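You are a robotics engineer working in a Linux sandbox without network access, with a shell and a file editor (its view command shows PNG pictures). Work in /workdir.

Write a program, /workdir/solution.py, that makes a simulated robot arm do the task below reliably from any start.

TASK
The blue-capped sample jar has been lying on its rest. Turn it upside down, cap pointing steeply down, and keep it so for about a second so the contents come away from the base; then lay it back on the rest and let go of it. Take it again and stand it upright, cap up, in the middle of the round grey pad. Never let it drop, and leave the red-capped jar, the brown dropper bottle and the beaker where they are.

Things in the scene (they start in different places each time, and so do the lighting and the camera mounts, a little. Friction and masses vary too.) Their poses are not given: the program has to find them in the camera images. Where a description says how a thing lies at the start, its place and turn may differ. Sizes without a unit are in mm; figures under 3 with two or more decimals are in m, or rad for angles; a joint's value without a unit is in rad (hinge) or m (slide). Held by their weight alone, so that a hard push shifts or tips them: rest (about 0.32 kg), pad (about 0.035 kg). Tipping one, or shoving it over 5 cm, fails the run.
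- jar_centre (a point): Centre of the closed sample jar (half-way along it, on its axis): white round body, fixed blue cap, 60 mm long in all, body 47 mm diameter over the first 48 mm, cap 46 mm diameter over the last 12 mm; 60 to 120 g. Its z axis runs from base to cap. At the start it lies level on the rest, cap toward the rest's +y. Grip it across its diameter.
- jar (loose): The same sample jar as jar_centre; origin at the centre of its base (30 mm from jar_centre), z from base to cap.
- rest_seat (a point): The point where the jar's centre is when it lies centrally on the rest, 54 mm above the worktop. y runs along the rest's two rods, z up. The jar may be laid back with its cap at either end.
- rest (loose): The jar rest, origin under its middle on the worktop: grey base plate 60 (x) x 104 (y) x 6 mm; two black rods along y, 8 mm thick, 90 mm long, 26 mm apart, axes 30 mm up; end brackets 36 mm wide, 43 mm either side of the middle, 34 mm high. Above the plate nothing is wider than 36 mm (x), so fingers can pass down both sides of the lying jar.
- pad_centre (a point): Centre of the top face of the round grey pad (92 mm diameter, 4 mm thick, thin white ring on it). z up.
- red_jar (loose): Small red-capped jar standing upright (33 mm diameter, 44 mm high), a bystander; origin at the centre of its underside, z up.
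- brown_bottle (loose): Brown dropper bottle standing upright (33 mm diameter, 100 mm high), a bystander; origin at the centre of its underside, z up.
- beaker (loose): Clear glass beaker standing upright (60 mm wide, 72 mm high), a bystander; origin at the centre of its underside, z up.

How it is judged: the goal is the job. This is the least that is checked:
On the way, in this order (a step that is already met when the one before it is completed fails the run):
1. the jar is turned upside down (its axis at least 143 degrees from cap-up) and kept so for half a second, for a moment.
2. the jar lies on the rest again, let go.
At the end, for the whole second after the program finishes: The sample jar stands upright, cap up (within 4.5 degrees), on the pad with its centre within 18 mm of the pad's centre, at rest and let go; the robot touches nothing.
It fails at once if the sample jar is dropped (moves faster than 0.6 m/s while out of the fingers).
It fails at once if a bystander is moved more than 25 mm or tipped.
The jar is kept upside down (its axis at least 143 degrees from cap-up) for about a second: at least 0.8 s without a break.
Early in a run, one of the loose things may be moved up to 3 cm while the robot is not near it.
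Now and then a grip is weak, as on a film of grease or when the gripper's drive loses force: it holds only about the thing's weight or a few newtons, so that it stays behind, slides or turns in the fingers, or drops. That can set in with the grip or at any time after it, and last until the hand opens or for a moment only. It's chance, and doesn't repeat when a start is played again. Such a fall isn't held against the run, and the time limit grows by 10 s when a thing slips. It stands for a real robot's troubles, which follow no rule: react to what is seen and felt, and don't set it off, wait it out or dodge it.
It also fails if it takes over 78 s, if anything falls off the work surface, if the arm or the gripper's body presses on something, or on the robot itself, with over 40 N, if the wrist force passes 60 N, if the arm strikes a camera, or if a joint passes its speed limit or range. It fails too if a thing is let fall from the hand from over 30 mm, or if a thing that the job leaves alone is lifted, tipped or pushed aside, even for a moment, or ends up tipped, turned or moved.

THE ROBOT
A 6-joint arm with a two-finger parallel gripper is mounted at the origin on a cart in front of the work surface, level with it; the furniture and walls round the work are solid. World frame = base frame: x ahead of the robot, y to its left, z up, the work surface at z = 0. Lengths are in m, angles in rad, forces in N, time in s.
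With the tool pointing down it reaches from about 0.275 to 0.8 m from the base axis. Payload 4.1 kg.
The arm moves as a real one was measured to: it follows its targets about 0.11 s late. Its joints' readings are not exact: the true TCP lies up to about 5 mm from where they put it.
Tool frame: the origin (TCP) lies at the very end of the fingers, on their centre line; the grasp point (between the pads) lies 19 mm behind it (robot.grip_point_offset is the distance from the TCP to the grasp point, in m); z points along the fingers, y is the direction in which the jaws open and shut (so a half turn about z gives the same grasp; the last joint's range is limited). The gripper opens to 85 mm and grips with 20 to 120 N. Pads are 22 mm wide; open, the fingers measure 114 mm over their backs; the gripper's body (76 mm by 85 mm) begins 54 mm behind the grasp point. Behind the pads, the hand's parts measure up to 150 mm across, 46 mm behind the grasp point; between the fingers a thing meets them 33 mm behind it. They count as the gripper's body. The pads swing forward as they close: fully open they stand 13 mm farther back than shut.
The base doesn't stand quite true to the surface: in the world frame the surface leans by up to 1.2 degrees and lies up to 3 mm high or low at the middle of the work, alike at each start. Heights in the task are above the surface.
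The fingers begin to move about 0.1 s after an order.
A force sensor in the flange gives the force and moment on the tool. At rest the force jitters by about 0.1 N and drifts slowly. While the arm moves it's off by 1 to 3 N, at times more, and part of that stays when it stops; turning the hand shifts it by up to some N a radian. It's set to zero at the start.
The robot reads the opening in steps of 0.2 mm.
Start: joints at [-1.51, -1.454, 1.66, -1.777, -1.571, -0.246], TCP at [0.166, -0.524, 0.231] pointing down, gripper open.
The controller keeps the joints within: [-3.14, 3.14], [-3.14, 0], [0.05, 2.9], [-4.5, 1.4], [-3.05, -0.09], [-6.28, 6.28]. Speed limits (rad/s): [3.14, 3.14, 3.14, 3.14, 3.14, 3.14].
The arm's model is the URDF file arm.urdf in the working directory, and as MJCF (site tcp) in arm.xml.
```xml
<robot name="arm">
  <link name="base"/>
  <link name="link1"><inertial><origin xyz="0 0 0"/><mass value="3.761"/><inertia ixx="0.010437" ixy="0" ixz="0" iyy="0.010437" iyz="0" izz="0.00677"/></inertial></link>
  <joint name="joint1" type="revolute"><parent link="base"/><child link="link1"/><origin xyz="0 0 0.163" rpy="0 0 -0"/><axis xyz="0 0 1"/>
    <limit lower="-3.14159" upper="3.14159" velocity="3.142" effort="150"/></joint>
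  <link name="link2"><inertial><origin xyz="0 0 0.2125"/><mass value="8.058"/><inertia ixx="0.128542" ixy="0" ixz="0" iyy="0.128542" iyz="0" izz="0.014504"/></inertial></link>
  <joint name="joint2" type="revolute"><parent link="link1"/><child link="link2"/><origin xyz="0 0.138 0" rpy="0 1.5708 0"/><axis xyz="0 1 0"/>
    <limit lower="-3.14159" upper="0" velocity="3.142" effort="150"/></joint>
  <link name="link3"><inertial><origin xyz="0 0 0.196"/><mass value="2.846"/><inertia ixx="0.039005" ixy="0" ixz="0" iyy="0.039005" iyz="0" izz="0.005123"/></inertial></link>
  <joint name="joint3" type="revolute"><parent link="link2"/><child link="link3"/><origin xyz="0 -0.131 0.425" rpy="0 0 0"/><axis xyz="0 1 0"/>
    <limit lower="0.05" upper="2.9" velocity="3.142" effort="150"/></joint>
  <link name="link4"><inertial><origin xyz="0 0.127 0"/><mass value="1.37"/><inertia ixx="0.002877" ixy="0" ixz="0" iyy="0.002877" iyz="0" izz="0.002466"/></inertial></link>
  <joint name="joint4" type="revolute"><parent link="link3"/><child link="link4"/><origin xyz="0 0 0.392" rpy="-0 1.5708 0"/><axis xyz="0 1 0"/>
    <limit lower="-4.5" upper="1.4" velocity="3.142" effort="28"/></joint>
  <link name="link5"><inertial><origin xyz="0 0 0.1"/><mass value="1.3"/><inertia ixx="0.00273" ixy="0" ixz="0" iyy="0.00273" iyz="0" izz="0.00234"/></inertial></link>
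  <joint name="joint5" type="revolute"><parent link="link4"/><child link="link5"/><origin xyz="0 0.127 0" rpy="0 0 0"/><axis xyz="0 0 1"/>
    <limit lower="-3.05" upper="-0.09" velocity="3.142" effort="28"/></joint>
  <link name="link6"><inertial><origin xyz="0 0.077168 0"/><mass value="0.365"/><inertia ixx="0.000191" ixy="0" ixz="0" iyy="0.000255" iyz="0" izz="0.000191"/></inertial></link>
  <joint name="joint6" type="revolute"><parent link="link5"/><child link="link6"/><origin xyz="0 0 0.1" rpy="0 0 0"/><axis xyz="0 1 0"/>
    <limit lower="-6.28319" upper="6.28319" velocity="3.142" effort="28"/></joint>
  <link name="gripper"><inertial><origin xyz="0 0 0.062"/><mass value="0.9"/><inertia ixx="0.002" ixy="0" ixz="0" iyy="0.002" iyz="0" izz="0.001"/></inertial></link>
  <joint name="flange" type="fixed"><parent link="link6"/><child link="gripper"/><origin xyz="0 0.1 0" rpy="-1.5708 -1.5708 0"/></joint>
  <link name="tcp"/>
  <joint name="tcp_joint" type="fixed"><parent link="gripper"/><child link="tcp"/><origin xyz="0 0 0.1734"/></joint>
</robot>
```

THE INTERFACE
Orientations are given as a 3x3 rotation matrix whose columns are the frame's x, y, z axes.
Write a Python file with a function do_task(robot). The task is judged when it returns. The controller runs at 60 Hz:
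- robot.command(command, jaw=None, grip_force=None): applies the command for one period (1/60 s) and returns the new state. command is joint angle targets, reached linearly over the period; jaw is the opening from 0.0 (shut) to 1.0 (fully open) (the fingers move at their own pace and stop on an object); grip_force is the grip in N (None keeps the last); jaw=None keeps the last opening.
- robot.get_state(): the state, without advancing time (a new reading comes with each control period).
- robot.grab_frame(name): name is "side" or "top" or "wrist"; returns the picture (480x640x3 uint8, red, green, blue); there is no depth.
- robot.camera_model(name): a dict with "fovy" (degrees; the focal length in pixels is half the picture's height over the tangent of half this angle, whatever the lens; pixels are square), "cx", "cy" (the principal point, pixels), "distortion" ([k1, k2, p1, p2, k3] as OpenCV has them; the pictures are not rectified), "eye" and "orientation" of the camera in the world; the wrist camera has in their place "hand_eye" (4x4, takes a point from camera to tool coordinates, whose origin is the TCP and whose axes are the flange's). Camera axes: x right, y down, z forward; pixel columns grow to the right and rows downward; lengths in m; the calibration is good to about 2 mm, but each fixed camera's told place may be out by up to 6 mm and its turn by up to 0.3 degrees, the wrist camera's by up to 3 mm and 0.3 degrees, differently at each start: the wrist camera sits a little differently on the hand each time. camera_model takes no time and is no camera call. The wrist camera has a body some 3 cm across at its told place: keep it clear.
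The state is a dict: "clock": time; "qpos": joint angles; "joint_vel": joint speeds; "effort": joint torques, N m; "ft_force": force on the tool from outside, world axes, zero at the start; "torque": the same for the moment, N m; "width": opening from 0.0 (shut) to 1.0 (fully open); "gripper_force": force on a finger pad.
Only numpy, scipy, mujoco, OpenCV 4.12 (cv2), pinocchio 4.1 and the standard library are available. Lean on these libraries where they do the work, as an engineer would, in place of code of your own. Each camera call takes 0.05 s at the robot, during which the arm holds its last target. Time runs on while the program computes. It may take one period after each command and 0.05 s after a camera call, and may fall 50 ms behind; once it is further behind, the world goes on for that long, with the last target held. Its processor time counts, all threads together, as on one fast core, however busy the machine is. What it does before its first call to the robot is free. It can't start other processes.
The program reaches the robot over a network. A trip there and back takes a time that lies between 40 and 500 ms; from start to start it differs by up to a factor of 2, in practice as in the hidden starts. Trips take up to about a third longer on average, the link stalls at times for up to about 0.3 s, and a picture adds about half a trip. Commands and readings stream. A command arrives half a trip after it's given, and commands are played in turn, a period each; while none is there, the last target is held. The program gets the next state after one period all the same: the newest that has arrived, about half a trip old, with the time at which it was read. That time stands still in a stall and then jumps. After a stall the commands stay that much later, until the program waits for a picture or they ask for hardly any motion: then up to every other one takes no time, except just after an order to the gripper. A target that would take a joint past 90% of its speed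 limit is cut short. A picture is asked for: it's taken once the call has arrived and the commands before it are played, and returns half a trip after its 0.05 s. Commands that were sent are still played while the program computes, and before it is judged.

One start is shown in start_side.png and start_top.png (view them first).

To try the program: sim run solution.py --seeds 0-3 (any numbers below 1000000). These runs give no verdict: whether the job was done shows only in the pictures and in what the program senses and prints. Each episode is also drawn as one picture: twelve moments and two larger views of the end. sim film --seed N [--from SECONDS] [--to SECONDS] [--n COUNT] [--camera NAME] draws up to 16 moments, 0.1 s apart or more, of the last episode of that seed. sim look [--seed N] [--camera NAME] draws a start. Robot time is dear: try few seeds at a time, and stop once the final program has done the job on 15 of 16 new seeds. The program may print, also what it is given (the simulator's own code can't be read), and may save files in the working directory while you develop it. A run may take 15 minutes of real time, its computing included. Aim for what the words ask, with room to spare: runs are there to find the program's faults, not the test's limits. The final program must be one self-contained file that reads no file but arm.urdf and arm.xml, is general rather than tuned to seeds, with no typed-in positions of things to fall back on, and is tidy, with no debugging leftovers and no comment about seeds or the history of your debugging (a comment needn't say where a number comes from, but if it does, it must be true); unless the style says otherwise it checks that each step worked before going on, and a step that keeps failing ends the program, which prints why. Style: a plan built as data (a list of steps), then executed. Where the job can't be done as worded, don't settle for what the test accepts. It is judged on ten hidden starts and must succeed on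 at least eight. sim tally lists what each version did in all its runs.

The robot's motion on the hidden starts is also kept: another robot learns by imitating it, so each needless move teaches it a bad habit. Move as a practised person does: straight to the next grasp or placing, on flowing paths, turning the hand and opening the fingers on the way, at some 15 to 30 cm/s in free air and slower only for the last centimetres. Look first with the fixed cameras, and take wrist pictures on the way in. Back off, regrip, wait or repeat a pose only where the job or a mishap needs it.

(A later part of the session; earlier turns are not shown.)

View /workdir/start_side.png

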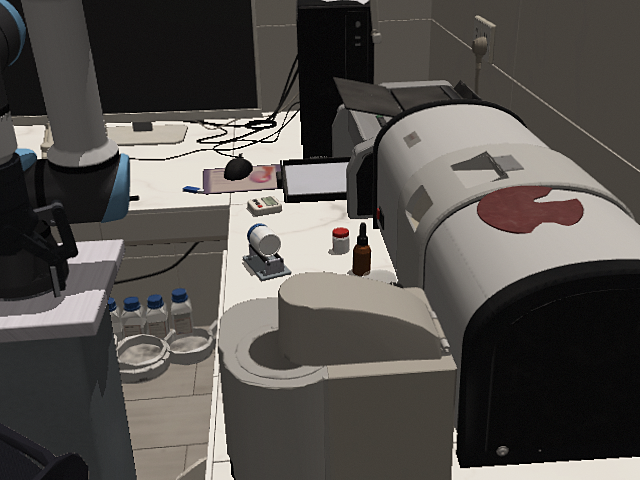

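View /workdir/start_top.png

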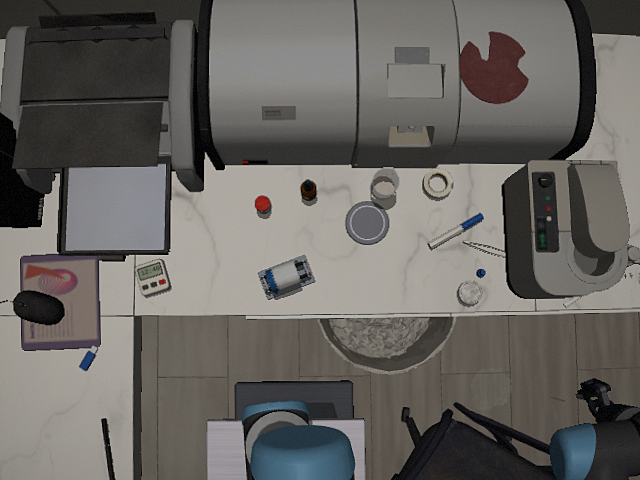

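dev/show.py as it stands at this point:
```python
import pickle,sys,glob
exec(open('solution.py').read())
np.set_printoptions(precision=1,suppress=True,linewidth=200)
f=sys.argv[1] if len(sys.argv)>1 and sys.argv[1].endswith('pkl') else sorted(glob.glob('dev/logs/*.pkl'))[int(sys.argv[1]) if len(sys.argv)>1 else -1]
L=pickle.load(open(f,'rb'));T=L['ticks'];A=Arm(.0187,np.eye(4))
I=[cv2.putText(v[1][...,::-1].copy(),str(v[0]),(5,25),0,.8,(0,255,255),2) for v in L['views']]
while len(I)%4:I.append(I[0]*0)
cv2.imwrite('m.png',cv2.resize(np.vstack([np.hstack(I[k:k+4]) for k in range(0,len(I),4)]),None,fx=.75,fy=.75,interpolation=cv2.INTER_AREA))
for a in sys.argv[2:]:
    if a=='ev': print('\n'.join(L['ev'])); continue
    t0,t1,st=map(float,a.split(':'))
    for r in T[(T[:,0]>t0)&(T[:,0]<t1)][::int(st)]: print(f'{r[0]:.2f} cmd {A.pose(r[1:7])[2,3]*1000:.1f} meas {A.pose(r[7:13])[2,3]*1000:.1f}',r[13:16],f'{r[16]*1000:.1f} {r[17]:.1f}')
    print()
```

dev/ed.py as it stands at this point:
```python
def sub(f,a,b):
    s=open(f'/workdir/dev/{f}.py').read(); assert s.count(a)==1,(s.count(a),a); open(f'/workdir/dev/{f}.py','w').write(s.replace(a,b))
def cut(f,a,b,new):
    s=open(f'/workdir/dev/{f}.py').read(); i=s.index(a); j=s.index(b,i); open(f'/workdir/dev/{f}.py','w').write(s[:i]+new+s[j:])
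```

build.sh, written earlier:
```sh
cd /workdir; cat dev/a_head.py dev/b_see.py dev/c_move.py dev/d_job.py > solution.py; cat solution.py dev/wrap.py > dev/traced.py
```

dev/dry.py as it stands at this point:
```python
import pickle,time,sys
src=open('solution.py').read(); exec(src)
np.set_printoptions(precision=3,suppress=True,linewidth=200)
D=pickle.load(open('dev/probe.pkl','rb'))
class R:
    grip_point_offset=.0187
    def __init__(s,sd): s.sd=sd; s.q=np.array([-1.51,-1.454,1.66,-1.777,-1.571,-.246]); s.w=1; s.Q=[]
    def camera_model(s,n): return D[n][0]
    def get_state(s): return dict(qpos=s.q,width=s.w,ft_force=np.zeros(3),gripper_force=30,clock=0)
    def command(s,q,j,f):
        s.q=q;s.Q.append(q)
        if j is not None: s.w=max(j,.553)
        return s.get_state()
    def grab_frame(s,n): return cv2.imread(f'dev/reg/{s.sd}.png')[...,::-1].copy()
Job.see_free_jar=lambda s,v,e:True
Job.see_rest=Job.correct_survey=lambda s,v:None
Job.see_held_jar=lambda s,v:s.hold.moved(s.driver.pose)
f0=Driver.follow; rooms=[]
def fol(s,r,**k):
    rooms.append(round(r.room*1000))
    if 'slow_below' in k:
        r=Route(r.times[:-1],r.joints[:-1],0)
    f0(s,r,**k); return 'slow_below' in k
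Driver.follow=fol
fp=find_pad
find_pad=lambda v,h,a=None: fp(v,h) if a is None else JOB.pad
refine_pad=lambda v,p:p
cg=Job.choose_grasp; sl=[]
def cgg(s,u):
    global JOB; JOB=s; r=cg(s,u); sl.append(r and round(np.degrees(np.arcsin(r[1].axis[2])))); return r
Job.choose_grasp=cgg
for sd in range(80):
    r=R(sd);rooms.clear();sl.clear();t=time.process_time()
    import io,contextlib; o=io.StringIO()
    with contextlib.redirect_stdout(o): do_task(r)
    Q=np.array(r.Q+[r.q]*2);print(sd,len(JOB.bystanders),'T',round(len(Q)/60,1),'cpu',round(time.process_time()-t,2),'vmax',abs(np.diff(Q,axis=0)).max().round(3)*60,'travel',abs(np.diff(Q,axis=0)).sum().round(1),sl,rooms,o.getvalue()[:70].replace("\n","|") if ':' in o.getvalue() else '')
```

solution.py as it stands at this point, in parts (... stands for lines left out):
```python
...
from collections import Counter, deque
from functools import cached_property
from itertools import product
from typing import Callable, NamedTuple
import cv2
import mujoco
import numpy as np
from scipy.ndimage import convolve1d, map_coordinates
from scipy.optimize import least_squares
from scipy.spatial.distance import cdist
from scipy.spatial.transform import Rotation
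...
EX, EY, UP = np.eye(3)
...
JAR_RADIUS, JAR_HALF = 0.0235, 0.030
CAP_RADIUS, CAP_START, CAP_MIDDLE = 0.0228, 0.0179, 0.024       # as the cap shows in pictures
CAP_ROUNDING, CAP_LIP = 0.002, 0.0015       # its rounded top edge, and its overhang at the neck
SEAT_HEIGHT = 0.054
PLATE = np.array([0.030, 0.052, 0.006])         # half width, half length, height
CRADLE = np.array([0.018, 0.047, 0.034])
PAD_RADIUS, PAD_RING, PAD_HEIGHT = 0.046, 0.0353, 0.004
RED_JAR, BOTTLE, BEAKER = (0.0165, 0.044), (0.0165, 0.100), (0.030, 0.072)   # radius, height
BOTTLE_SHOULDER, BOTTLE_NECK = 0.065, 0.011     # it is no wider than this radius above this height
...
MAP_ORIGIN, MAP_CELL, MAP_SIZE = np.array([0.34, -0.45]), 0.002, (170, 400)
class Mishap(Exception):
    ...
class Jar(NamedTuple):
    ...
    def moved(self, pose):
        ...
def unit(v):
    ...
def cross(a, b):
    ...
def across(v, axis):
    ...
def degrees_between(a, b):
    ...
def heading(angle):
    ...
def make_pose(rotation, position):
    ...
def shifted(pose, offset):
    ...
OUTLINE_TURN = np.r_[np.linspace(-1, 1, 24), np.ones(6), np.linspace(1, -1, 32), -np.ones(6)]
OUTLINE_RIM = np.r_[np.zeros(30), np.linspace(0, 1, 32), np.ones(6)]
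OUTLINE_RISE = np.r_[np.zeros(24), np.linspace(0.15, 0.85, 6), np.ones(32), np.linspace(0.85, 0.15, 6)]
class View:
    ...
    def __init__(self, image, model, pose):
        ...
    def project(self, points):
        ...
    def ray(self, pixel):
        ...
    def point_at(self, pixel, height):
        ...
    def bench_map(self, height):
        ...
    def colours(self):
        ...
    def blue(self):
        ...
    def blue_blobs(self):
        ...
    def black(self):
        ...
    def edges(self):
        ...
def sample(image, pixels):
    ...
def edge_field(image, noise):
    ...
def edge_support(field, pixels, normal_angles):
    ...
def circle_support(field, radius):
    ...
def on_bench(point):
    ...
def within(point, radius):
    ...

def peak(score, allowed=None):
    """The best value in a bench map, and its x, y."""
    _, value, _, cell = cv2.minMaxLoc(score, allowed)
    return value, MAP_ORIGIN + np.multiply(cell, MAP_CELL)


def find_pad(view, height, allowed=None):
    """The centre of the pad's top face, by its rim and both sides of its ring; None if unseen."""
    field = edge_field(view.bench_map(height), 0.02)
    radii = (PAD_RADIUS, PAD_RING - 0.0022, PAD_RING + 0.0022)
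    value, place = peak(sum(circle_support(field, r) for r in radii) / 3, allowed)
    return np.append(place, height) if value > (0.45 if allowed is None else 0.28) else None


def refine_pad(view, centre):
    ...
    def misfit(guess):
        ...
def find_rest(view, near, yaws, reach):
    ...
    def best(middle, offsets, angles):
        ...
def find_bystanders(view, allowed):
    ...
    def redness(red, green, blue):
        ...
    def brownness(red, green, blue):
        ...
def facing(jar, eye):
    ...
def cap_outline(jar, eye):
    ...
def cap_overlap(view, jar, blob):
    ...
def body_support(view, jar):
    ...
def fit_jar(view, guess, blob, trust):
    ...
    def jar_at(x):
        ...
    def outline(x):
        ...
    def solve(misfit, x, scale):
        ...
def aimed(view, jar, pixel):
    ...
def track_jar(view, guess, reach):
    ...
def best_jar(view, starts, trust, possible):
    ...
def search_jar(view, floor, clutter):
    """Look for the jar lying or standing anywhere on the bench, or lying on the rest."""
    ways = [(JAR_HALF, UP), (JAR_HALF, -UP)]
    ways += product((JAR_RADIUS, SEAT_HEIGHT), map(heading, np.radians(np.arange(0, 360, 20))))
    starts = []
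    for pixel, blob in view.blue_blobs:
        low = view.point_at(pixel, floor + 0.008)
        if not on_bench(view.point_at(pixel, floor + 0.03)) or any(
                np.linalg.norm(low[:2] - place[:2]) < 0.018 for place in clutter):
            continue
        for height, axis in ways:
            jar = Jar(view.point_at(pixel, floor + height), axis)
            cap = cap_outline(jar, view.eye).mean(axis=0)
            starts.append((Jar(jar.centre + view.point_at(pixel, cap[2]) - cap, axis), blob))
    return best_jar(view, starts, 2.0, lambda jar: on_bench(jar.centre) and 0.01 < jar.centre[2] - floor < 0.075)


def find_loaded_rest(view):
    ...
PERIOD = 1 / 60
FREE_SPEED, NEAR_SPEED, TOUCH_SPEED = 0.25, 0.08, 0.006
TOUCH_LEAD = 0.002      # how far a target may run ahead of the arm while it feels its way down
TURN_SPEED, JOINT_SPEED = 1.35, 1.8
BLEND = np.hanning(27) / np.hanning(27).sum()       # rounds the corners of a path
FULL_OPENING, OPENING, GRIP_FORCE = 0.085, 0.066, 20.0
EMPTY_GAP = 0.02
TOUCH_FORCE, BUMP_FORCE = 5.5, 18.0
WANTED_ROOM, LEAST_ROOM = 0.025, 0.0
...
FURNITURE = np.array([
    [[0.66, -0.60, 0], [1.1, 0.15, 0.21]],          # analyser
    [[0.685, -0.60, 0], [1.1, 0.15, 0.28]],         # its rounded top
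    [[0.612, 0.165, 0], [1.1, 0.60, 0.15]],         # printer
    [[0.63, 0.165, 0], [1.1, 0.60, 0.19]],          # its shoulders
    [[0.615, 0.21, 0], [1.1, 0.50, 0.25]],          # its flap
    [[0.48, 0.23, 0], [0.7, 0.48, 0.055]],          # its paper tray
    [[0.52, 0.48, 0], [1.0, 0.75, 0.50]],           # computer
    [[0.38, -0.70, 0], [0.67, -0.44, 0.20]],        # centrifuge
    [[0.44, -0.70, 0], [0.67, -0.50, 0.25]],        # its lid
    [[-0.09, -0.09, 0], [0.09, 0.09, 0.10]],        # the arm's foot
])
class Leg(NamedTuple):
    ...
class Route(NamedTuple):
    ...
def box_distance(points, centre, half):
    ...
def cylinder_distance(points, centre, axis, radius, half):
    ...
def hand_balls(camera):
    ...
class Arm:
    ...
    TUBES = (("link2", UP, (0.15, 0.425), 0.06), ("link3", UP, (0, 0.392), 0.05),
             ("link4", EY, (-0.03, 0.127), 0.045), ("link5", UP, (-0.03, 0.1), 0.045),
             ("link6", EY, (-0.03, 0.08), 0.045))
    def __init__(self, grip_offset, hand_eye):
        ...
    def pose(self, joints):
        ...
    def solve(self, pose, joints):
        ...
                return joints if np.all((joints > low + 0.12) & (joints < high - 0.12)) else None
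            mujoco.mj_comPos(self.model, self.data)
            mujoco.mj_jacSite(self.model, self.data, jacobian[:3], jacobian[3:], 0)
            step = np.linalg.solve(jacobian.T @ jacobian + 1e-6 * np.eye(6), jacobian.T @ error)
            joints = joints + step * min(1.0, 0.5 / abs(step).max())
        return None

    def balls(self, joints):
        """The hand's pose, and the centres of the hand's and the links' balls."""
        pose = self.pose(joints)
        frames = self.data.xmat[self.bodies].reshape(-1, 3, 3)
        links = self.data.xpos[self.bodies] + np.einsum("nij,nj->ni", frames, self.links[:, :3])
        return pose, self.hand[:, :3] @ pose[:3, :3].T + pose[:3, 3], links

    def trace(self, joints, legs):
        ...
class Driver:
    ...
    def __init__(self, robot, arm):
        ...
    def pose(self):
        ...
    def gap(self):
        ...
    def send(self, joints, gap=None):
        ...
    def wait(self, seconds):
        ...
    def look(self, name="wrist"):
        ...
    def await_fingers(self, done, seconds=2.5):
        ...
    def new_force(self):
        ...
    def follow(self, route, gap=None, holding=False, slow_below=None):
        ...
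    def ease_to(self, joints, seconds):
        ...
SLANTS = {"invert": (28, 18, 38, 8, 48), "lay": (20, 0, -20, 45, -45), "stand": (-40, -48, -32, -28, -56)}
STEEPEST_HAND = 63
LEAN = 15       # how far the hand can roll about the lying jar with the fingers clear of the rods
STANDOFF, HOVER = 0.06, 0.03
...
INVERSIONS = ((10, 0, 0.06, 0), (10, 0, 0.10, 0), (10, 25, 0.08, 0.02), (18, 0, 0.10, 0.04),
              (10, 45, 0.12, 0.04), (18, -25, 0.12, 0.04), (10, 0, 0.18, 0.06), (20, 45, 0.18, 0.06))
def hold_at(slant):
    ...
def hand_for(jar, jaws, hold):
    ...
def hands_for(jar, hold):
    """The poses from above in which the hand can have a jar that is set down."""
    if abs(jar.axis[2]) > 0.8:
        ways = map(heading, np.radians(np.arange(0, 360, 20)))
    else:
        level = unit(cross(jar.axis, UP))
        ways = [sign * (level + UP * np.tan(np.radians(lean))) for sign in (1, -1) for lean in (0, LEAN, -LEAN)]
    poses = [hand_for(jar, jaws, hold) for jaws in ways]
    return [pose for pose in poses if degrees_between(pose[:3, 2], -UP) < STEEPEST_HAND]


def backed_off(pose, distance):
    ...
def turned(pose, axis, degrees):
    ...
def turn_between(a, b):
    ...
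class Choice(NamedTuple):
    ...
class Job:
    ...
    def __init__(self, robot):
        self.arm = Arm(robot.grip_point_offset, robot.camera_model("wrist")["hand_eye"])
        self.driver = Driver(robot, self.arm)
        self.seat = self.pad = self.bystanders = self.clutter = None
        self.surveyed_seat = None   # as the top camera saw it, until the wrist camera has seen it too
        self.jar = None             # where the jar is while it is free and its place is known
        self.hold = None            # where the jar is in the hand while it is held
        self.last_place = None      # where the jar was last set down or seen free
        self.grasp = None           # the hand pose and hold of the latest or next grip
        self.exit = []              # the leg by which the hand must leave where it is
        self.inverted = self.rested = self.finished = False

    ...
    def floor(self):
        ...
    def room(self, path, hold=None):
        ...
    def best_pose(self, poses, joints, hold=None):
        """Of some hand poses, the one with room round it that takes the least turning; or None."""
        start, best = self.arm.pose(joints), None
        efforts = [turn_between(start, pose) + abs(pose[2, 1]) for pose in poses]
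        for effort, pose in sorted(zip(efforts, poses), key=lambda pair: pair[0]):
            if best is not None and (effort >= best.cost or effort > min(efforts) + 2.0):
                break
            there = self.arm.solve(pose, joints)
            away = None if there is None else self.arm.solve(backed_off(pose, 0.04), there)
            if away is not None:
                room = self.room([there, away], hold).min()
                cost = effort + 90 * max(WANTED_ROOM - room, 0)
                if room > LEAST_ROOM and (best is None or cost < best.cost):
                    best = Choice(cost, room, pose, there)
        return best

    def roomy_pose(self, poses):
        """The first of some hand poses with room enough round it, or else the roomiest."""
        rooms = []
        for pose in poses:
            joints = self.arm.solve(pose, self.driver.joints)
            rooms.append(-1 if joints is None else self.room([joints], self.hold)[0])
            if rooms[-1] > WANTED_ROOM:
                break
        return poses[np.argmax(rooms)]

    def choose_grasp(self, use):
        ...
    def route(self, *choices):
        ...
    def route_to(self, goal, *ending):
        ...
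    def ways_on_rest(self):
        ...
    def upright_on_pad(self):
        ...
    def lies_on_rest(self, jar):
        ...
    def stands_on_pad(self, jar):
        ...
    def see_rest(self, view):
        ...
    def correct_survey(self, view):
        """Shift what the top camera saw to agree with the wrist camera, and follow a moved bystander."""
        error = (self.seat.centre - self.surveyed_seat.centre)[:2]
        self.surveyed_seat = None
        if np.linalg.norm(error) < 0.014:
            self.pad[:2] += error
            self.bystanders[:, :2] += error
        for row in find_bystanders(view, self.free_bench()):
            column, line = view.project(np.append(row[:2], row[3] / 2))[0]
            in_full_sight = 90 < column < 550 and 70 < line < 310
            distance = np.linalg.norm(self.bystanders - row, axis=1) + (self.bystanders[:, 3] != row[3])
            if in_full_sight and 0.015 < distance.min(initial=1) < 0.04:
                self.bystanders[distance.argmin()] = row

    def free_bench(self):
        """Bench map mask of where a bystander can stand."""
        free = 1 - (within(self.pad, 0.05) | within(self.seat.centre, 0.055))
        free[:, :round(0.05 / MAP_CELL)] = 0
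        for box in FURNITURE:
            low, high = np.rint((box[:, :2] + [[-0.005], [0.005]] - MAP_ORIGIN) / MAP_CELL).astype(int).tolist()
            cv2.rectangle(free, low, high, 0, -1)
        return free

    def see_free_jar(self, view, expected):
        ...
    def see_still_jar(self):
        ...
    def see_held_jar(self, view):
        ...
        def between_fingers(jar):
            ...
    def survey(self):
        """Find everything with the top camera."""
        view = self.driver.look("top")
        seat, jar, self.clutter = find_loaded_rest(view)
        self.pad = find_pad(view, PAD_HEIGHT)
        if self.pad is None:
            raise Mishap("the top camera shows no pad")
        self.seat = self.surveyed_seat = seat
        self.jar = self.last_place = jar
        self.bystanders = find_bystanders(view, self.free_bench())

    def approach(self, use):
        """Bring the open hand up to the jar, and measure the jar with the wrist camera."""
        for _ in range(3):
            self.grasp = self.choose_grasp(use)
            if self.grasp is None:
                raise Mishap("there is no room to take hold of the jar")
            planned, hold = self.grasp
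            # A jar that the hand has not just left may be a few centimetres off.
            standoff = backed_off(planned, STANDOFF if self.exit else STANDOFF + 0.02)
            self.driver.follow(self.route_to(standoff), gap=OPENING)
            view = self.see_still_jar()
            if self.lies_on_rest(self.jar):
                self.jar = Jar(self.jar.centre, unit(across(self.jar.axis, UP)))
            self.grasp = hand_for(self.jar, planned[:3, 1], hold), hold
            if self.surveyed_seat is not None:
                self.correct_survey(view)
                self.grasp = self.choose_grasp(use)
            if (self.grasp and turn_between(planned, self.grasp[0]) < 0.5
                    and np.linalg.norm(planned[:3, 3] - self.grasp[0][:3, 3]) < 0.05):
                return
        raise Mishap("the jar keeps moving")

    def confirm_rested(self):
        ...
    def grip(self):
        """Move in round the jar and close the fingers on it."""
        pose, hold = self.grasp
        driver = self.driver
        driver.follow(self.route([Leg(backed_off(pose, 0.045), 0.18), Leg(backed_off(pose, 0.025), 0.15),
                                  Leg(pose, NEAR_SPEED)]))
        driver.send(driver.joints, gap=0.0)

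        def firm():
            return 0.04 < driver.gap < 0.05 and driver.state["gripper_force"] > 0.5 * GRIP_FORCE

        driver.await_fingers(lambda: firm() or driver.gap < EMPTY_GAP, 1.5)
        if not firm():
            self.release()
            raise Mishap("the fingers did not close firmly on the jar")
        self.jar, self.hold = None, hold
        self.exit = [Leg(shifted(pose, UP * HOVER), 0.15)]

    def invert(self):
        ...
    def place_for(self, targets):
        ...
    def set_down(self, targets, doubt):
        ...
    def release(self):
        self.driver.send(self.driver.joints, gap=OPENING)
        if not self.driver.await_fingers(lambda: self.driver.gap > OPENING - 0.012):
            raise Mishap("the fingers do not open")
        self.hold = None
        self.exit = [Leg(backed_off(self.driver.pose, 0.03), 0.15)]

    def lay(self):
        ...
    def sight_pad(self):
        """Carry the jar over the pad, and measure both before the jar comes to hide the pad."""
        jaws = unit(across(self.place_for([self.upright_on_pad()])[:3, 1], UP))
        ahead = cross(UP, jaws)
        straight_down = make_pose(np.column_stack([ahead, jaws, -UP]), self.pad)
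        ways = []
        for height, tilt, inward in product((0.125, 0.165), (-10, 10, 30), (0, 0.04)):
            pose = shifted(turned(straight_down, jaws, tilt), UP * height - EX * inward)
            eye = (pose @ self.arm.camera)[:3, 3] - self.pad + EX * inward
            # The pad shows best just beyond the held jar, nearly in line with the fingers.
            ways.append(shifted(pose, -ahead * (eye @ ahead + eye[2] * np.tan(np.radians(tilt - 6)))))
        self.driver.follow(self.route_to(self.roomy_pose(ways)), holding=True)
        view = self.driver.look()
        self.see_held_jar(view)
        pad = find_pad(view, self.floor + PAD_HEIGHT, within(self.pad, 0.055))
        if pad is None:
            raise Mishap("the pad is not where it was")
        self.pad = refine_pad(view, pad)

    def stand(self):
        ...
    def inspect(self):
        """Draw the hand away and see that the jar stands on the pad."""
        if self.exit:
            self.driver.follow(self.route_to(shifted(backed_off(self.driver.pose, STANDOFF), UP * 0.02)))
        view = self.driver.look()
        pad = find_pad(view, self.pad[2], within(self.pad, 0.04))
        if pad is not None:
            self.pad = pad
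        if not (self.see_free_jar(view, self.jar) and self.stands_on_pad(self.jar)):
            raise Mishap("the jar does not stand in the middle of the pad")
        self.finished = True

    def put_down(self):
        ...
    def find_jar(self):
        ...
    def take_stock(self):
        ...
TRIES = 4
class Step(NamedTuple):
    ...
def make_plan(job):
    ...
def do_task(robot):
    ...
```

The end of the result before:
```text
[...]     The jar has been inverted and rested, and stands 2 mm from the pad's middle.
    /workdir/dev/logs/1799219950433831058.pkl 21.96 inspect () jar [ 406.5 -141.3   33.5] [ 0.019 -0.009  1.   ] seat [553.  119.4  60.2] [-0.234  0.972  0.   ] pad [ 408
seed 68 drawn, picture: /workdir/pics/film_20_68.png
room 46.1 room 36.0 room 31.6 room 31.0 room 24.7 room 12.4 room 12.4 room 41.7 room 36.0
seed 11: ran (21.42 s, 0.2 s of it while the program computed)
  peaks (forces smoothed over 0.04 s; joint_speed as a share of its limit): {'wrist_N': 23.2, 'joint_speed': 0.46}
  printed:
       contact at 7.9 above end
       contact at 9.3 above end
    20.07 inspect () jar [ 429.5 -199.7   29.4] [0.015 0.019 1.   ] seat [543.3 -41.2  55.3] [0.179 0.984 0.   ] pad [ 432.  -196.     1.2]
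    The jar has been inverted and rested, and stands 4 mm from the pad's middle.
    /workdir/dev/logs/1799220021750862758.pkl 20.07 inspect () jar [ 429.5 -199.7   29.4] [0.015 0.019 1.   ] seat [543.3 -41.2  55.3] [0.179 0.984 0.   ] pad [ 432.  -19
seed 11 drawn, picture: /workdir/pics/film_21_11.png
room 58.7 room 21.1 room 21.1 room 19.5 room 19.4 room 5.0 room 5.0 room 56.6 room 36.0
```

```bash
cd /workdir; cut -c1-170 dev/o69.txt; python dev/show.py -3
```

View /workdir/m.png

View /workdir/pics/film_19_69.png

```text
seed 69: ran (32.86 s, 0.58 s of it while the program computed)
  peaks (forces smoothed over 0.04 s; joint_speed as a share of its limit): {'wrist_N': 15.91, 'joint_speed': 0.52}
  printed:
    0.2 survey () jar [556.1  39.4  54. ] [-0.304  0.953  0.   ] seat [560.5  36.5  54. ] [-0.304  0.953  0.   ] pad [ 568. -154.    4.]
    3.42   followed room 46.3 touch False
    3.69 approach ('invert',) jar [559.6  41.   58.7] [-0.302  0.953  0.   ] seat [560.4  38.2  58.7] [-0.302  0.953  0.   ] pad [ 567.9 -152.3    4. ]
    4.83   followed room 30.0 touch False
    5.17 grip () jar None seat [560.4  38.2  58.7] [-0.302  0.953  0.   ] pad [ 567.9 -152.3    4. ]
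    6.88   followed room 27.0 touch False
    7.81   hold [3.2 0.  5.9] 32.1 world [560.6  37.7 121. ] [-0.031  0.099 -0.995] gap 44.7 F 21.8
    7.81 invert () jar None seat [560.4  38.2  58.7] [-0.302  0.953  0.   ] pad [ 567.9 -152.3    4. ]
       contact at 12.9 above end
    10.47   followed room 26.3 touch True
    10.77   hold [3.2 0.  5.9] 32.1 world [560.6  38.3  60.6] [-0.302  0.953  0.   ] gap 44.7 F 23.0
    11.05 lay () jar [560.6  38.3  60.6] [-0.302  0.953  0.   ] seat [560.4  38.2  58.7] [-0.302  0.953  0.   ] pad [ 567.9 -152.3    4. ]
    12.73   followed room 31.3 touch False
    13.01 approach ('stand',) jar [561.4  37.2  57.1] [-0.274  0.962  0.   ] seat [560.4  38.2  58.7] [-0.302  0.953  0.   ] pad [ 567.9 -152.3    4. ]
    14.01   followed room 24.0 touch False
    14.38 grip () jar None seat [560.4  38.2  58.7] [-0.302  0.953  0.   ] pad [ 567.9 -152.3    4. ]
    16.52   followed room 24.0 touch False
    16.79   hold [-6.4  0.   9.4] -40.0 world [ 537.9 -169.6  120.9] [0.75  0.433 0.5  ] gap 44.3 F 23.5
    16.79 sight_pad () jar None seat [560.4  38.2  58.7] [-0.302  0.953  0.   ] pad [ 582.4 -136.1    3.8]
    stand: the jar cannot be set down the way it is held
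    16.79 MISHAP
    17.07   hold [-6.4  0.   9.4] -40.0 world [ 537.9 -169.6  120.9] [0.75  0.433 0.5  ] gap 44.3 F 23.6
       contact at 6.4 above end
    19.96   followed room 19.0 touch True
    20.23   hold [-6.4  0.   9.4] -40.0 world [560.7  38.2  57.1] [-0.302  0.953 -0.001] gap 44.3 F 24.4
    20.52 lay () jar [560.7  38.2  57.1] [-0.302  0.953 -0.   ] seat [560.4  38.2  58.7] [-0.302  0.953  0.   ] pad [ 582.4 -136.1    3.8]
    20.52 put_down () jar [560.7  38.2  57.1] [-0.302  0.953 -0.   ] seat [560.4  38.2  58.7] [-0.302  0.953  0.   ] pad [ 582.4 -136.1    3.8]
    21.37   followed room 23.4 touch False
    21.64 approach ('stand',) jar [560.6  38.8  56.7] [-0.292  0.956  0.   ] seat [560.4  38.2  58.7] [-0.302  0.953  0.   ] pad [ 582.4 -136.1    3.8]
    22.62   followed room 22.9 touch False
    22.98 grip () jar None seat [560.4  38.2  58.7] [-0.302  0.953  0.   ] pad [ 582.4 -136.1    3.8]
    25.89   followed room 22.9 touch False
    26.18   hold [-6.4  0.   9.4] -40.0 world [542.4 -13.8 117.5] [-0.    -0.342  0.94 ] gap 44.2 F 21.3
    26.18 sight_pad () jar None seat [560.4  38.2  58.7] [-0.302  0.953  0.   ] pad [ 581.1 -141.     4.6]
       contact at 4.5 above end
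    29.82   followed room 6.4 touch True
    30.1   hold [0.9 0.  4.2] -37.9 world [ 581.4 -142.    36.9] [-0.001 -0.035  0.999] gap 44.3 F 32.8
    30.4 stand () jar [ 581.4 -142.    36.9] [-0.  0.  1.] seat [560.4  38.2  58.7] [-0.302  0.953  0.   ] pad [ 581.1 -141.     4.6]
    31.23   followed room 6.1 touch False
    31.52 inspect () jar [ 581.  -141.5   36.6] [-0.019 -0.045  0.999] seat [560.4  38.2  58.7] [-0.302  0.953  0.   ] pad [ 580.  -140.     4.6]
    The jar has been inverted and rested, and stands 2 mm from the pad's middle.
    /workdir/dev/logs/1799219874284416240.pkl 31.52 inspect () jar [ 581.  -141.5   36.6] [-0.019 -0.045  0.999] seat [560.4  38.2  58.7] [-0.302  0.953  0.   ] pad [ 580
seed 69 drawn, picture: /workdir/pics/film_19_69.png
1 run
```

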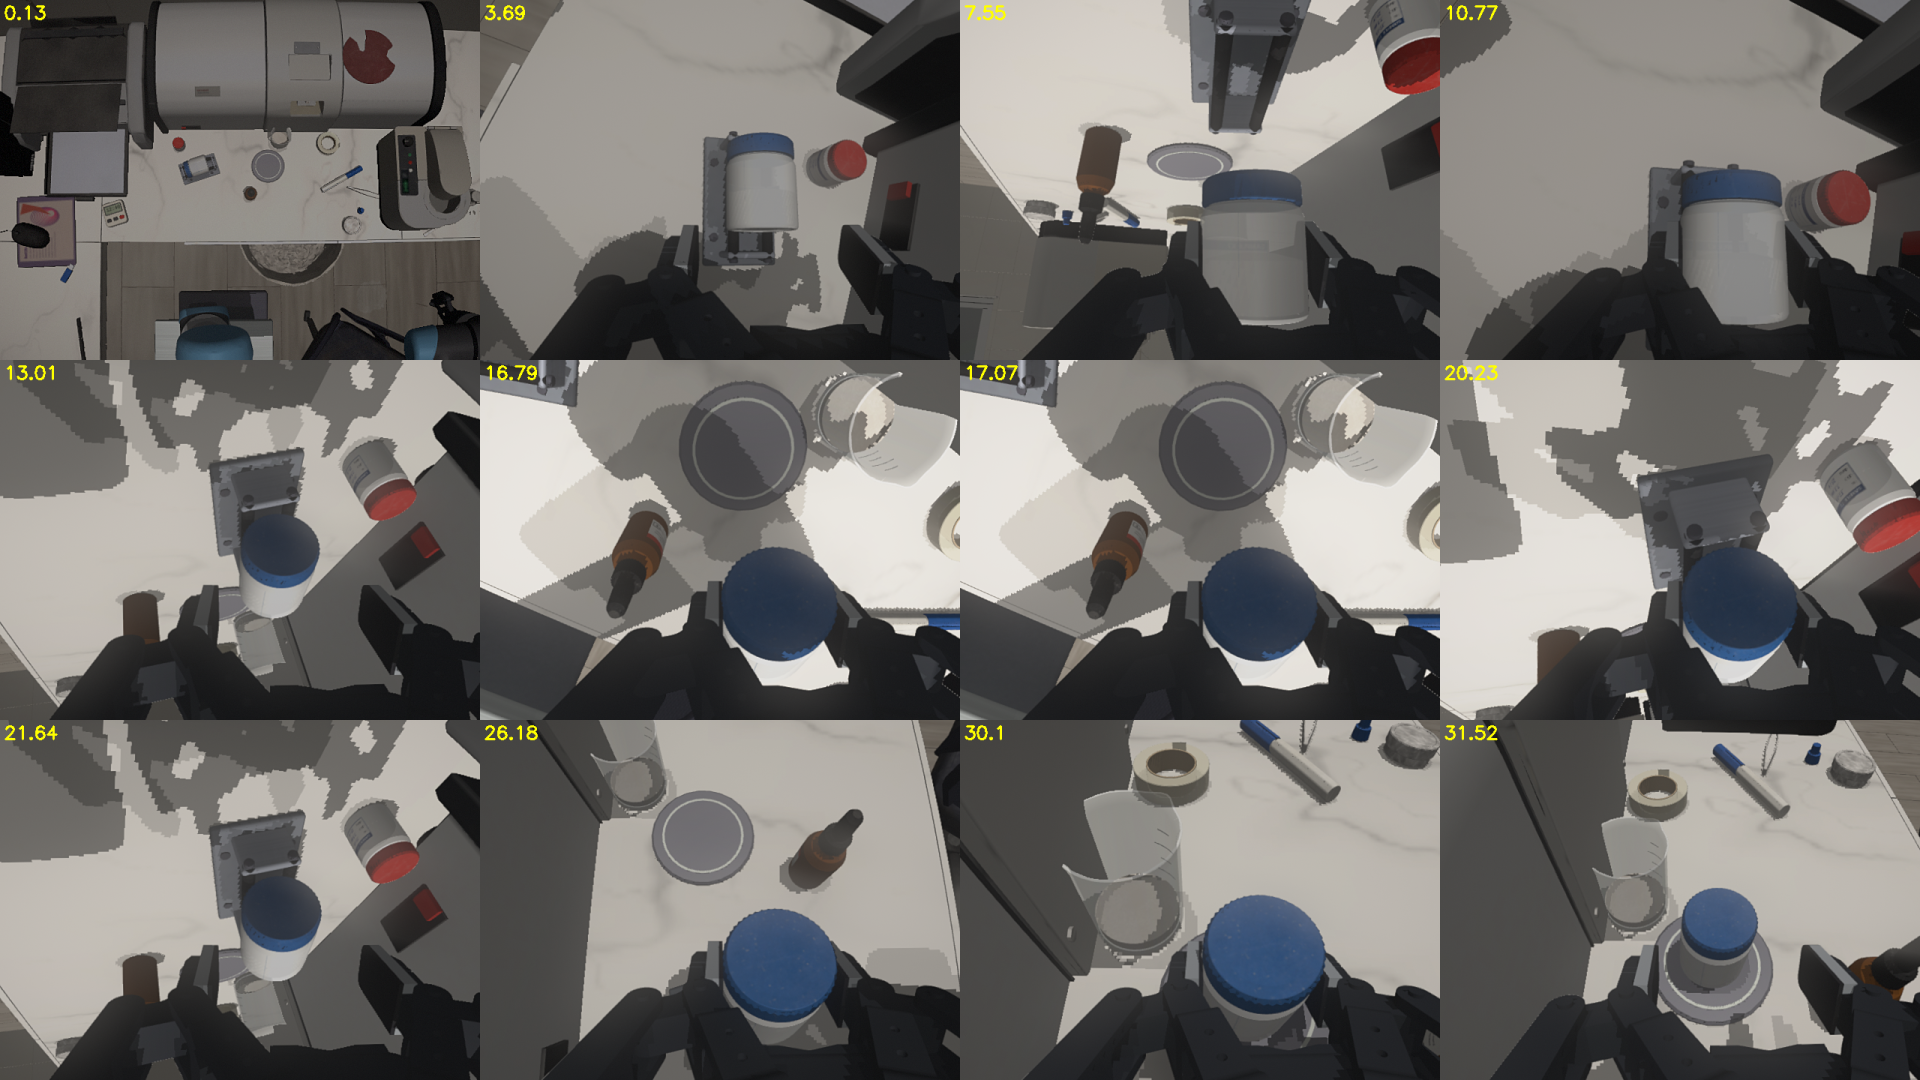

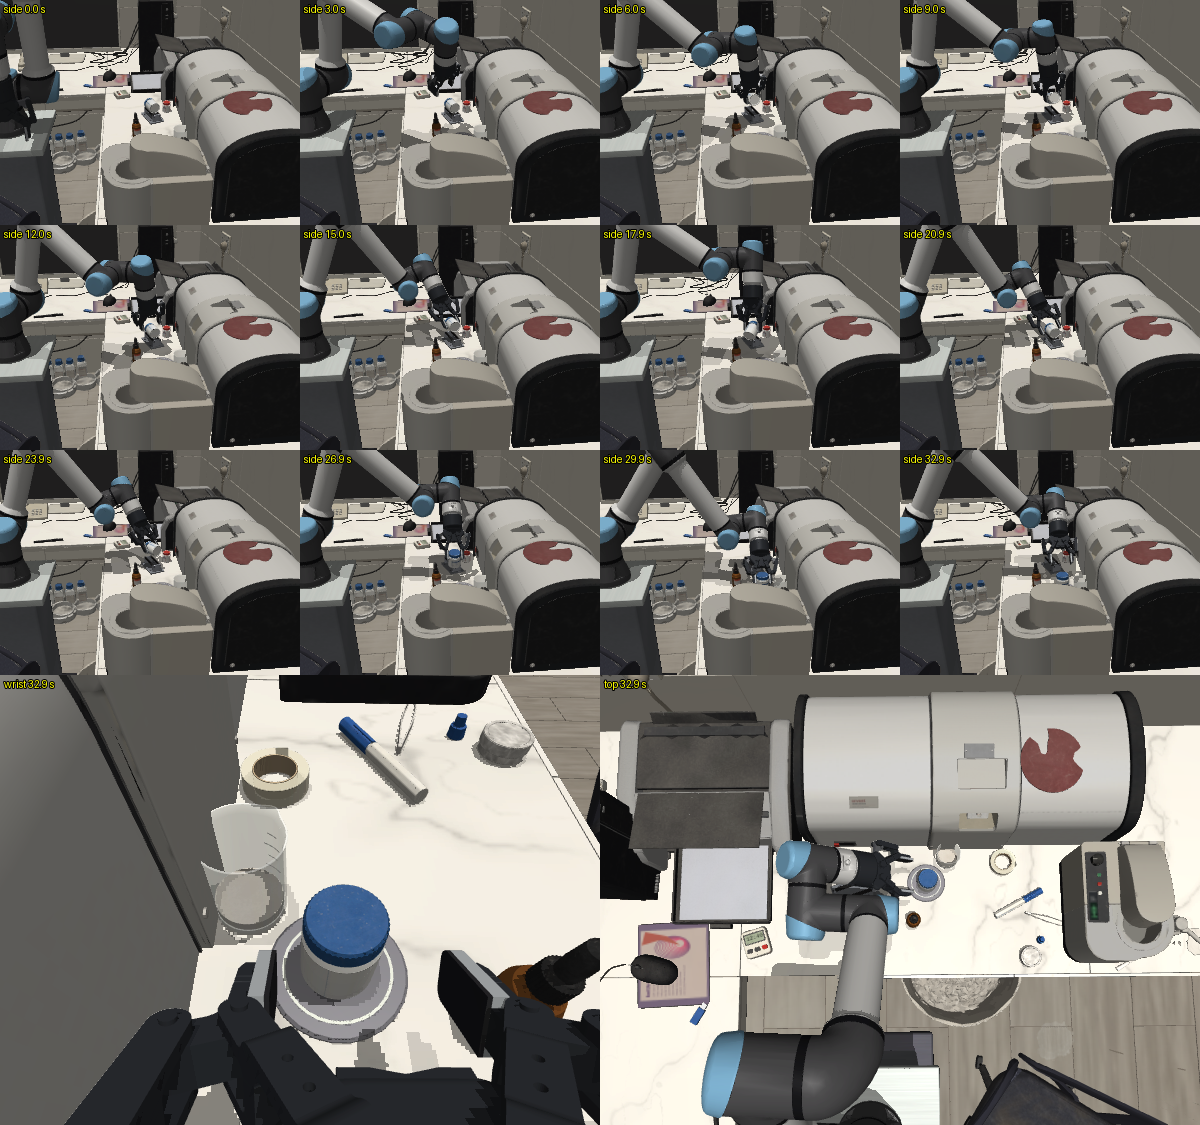

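```bash
cd /workdir/dev; python - <<'E'
from ed import *
sub('c_move','''    def balls(self, joints):''','''    def reach(self, pose, joints):
        """Joint angles for a hand pose that may be far off, found by way of a hand pointing down."""
        jaws = unit(across(pose[:3, 1], UP))
        joints = self.solve(make_pose(np.column_stack([cross(UP, jaws), jaws, -UP]), pose[:3, 3] + 0.1 * UP), joints)
        return None if joints is None else self.solve(pose, joints)

    def balls(self, joints):''')
sub('d_job','there = self.arm.solve(pose, joints)','there = self.arm.reach(pose, joints)')
sub('d_job','joints = self.arm.solve(pose, self.driver.joints)','joints = self.arm.reach(pose, self.driver.joints)')
sub('d_job','np.arange(0, 360, 20)))\n    else','np.arange(0, 360, 15)))\n    else')
cut('d_job','        error = (self.seat.centre - self.surveyed','        for row in find_bystanders','''        error = across(self.seat.centre - self.surveyed_seat.centre, UP)
        self.surveyed_seat = None
        if np.linalg.norm(error) < 0.014:
            self.top_error = error
            self.pad += error
            self.bystanders[:, :2] += error[:2]
''')
sub('d_job','''    def free_bench(self):''','''    def watch_pad(self):
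        """While the fingers move, see from above whether the pad has been moved."""
        if self.inverted and not self.pad_sighted:
            pad = find_pad(self.driver.look("top"), PAD_HEIGHT, within(self.pad, 0.05))
            if pad is not None:
                self.pad = pad + self.top_error

    def free_bench(self):''')
sub('d_job','        self.inverted = self.rested = self.finished = False','        self.inverted = self.rested = self.pad_sighted = self.finished = False')
sub('d_job','        self.jar = None             # where','        self.top_error = np.zeros(3)\n        self.jar = None             # where')
sub('d_job','        driver.send(driver.joints, gap=0.0)\n','        driver.send(driver.joints, gap=0.0)\n        self.watch_pad()\n')
sub('d_job','''gap=OPENING)
        if not self.driver.await''','''gap=OPENING)
        self.watch_pad()
        if not self.driver.await''')
sub('d_job','self.pad = refine_pad(view, pad)','self.pad, self.pad_sighted = refine_pad(view, pad), True')
sub('b_see','def find_pad(view, height, allowed=None):','def find_pad(view, height, least, allowed=None):')
sub('b_see',"value > (0.45 if allowed is None else 0.28) else None","value > least else None")
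sub('b_see','''"""The centre of the pad's top face, by its rim and both sides of its ring; None if unseen."""''','''"""The centre of the pad's top face, by its rim and ring; None if their edge support is under least."""''')
sub('d_job','find_pad(view, PAD_HEIGHT)','find_pad(view, PAD_HEIGHT, 0.45)')
sub('d_job','PAD_HEIGHT, within(self.pad, 0.05))','PAD_HEIGHT, 0.5, within(self.pad, 0.05))')
sub('d_job','PAD_HEIGHT, within(self.pad, 0.055))','PAD_HEIGHT, 0.28, within(self.pad, 0.055))')
sub('d_job','self.pad[2], within(self.pad, 0.04))','self.pad[2], 0.28, within(self.pad, 0.04))')
s=open('dry.py').read()
s=s.replace("find_pad=lambda v,h,a=None: fp(v,h) if a is None else JOB.pad","""rng=np.random.default_rng(int(sys.argv[1]))
def find_pad(v,h,l,a=None):
    if a is None: return fp(v,h,l)
    if l==.5: return None
    if not JOB.pad_sighted:
        for i in range(50):
            p=JOB.pad+heading(rng.uniform(0,7))*rng.uniform(.015,.03)
            if p[0]<.615 and all(np.linalg.norm(b[:2]-p[:2])>b[2]+.048 for b in JOB.bystanders): return p
    return JOB.pad
Job.stands_on_pad=lambda s,j:np.linalg.norm(j.centre[:2]-s.pad[:2])<.01""")
open('dry.py','w').write(s)
E
sh build.sh; cd ..; for k in 1 2 3; do python dev/dry.py $k > dev/dry$k.txt & done; wait; cat dev/dry?.txt | grep -E ':| [0-9], [0-9]+\] *$|T (19|2)'; cat dev/dry?.txt | awk '{c+=$6;t+=$4}END{print c/NR,t/NR,NR}'
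```

```text
69 4 T 17.0 cpu 1.69 vmax 1.6199999999999999 travel 27.4 [28, 28, -40, -40] [40, 32, 27, 27, 30, 27, 25, 5, 7] 
0.653083 16.0383 240
```

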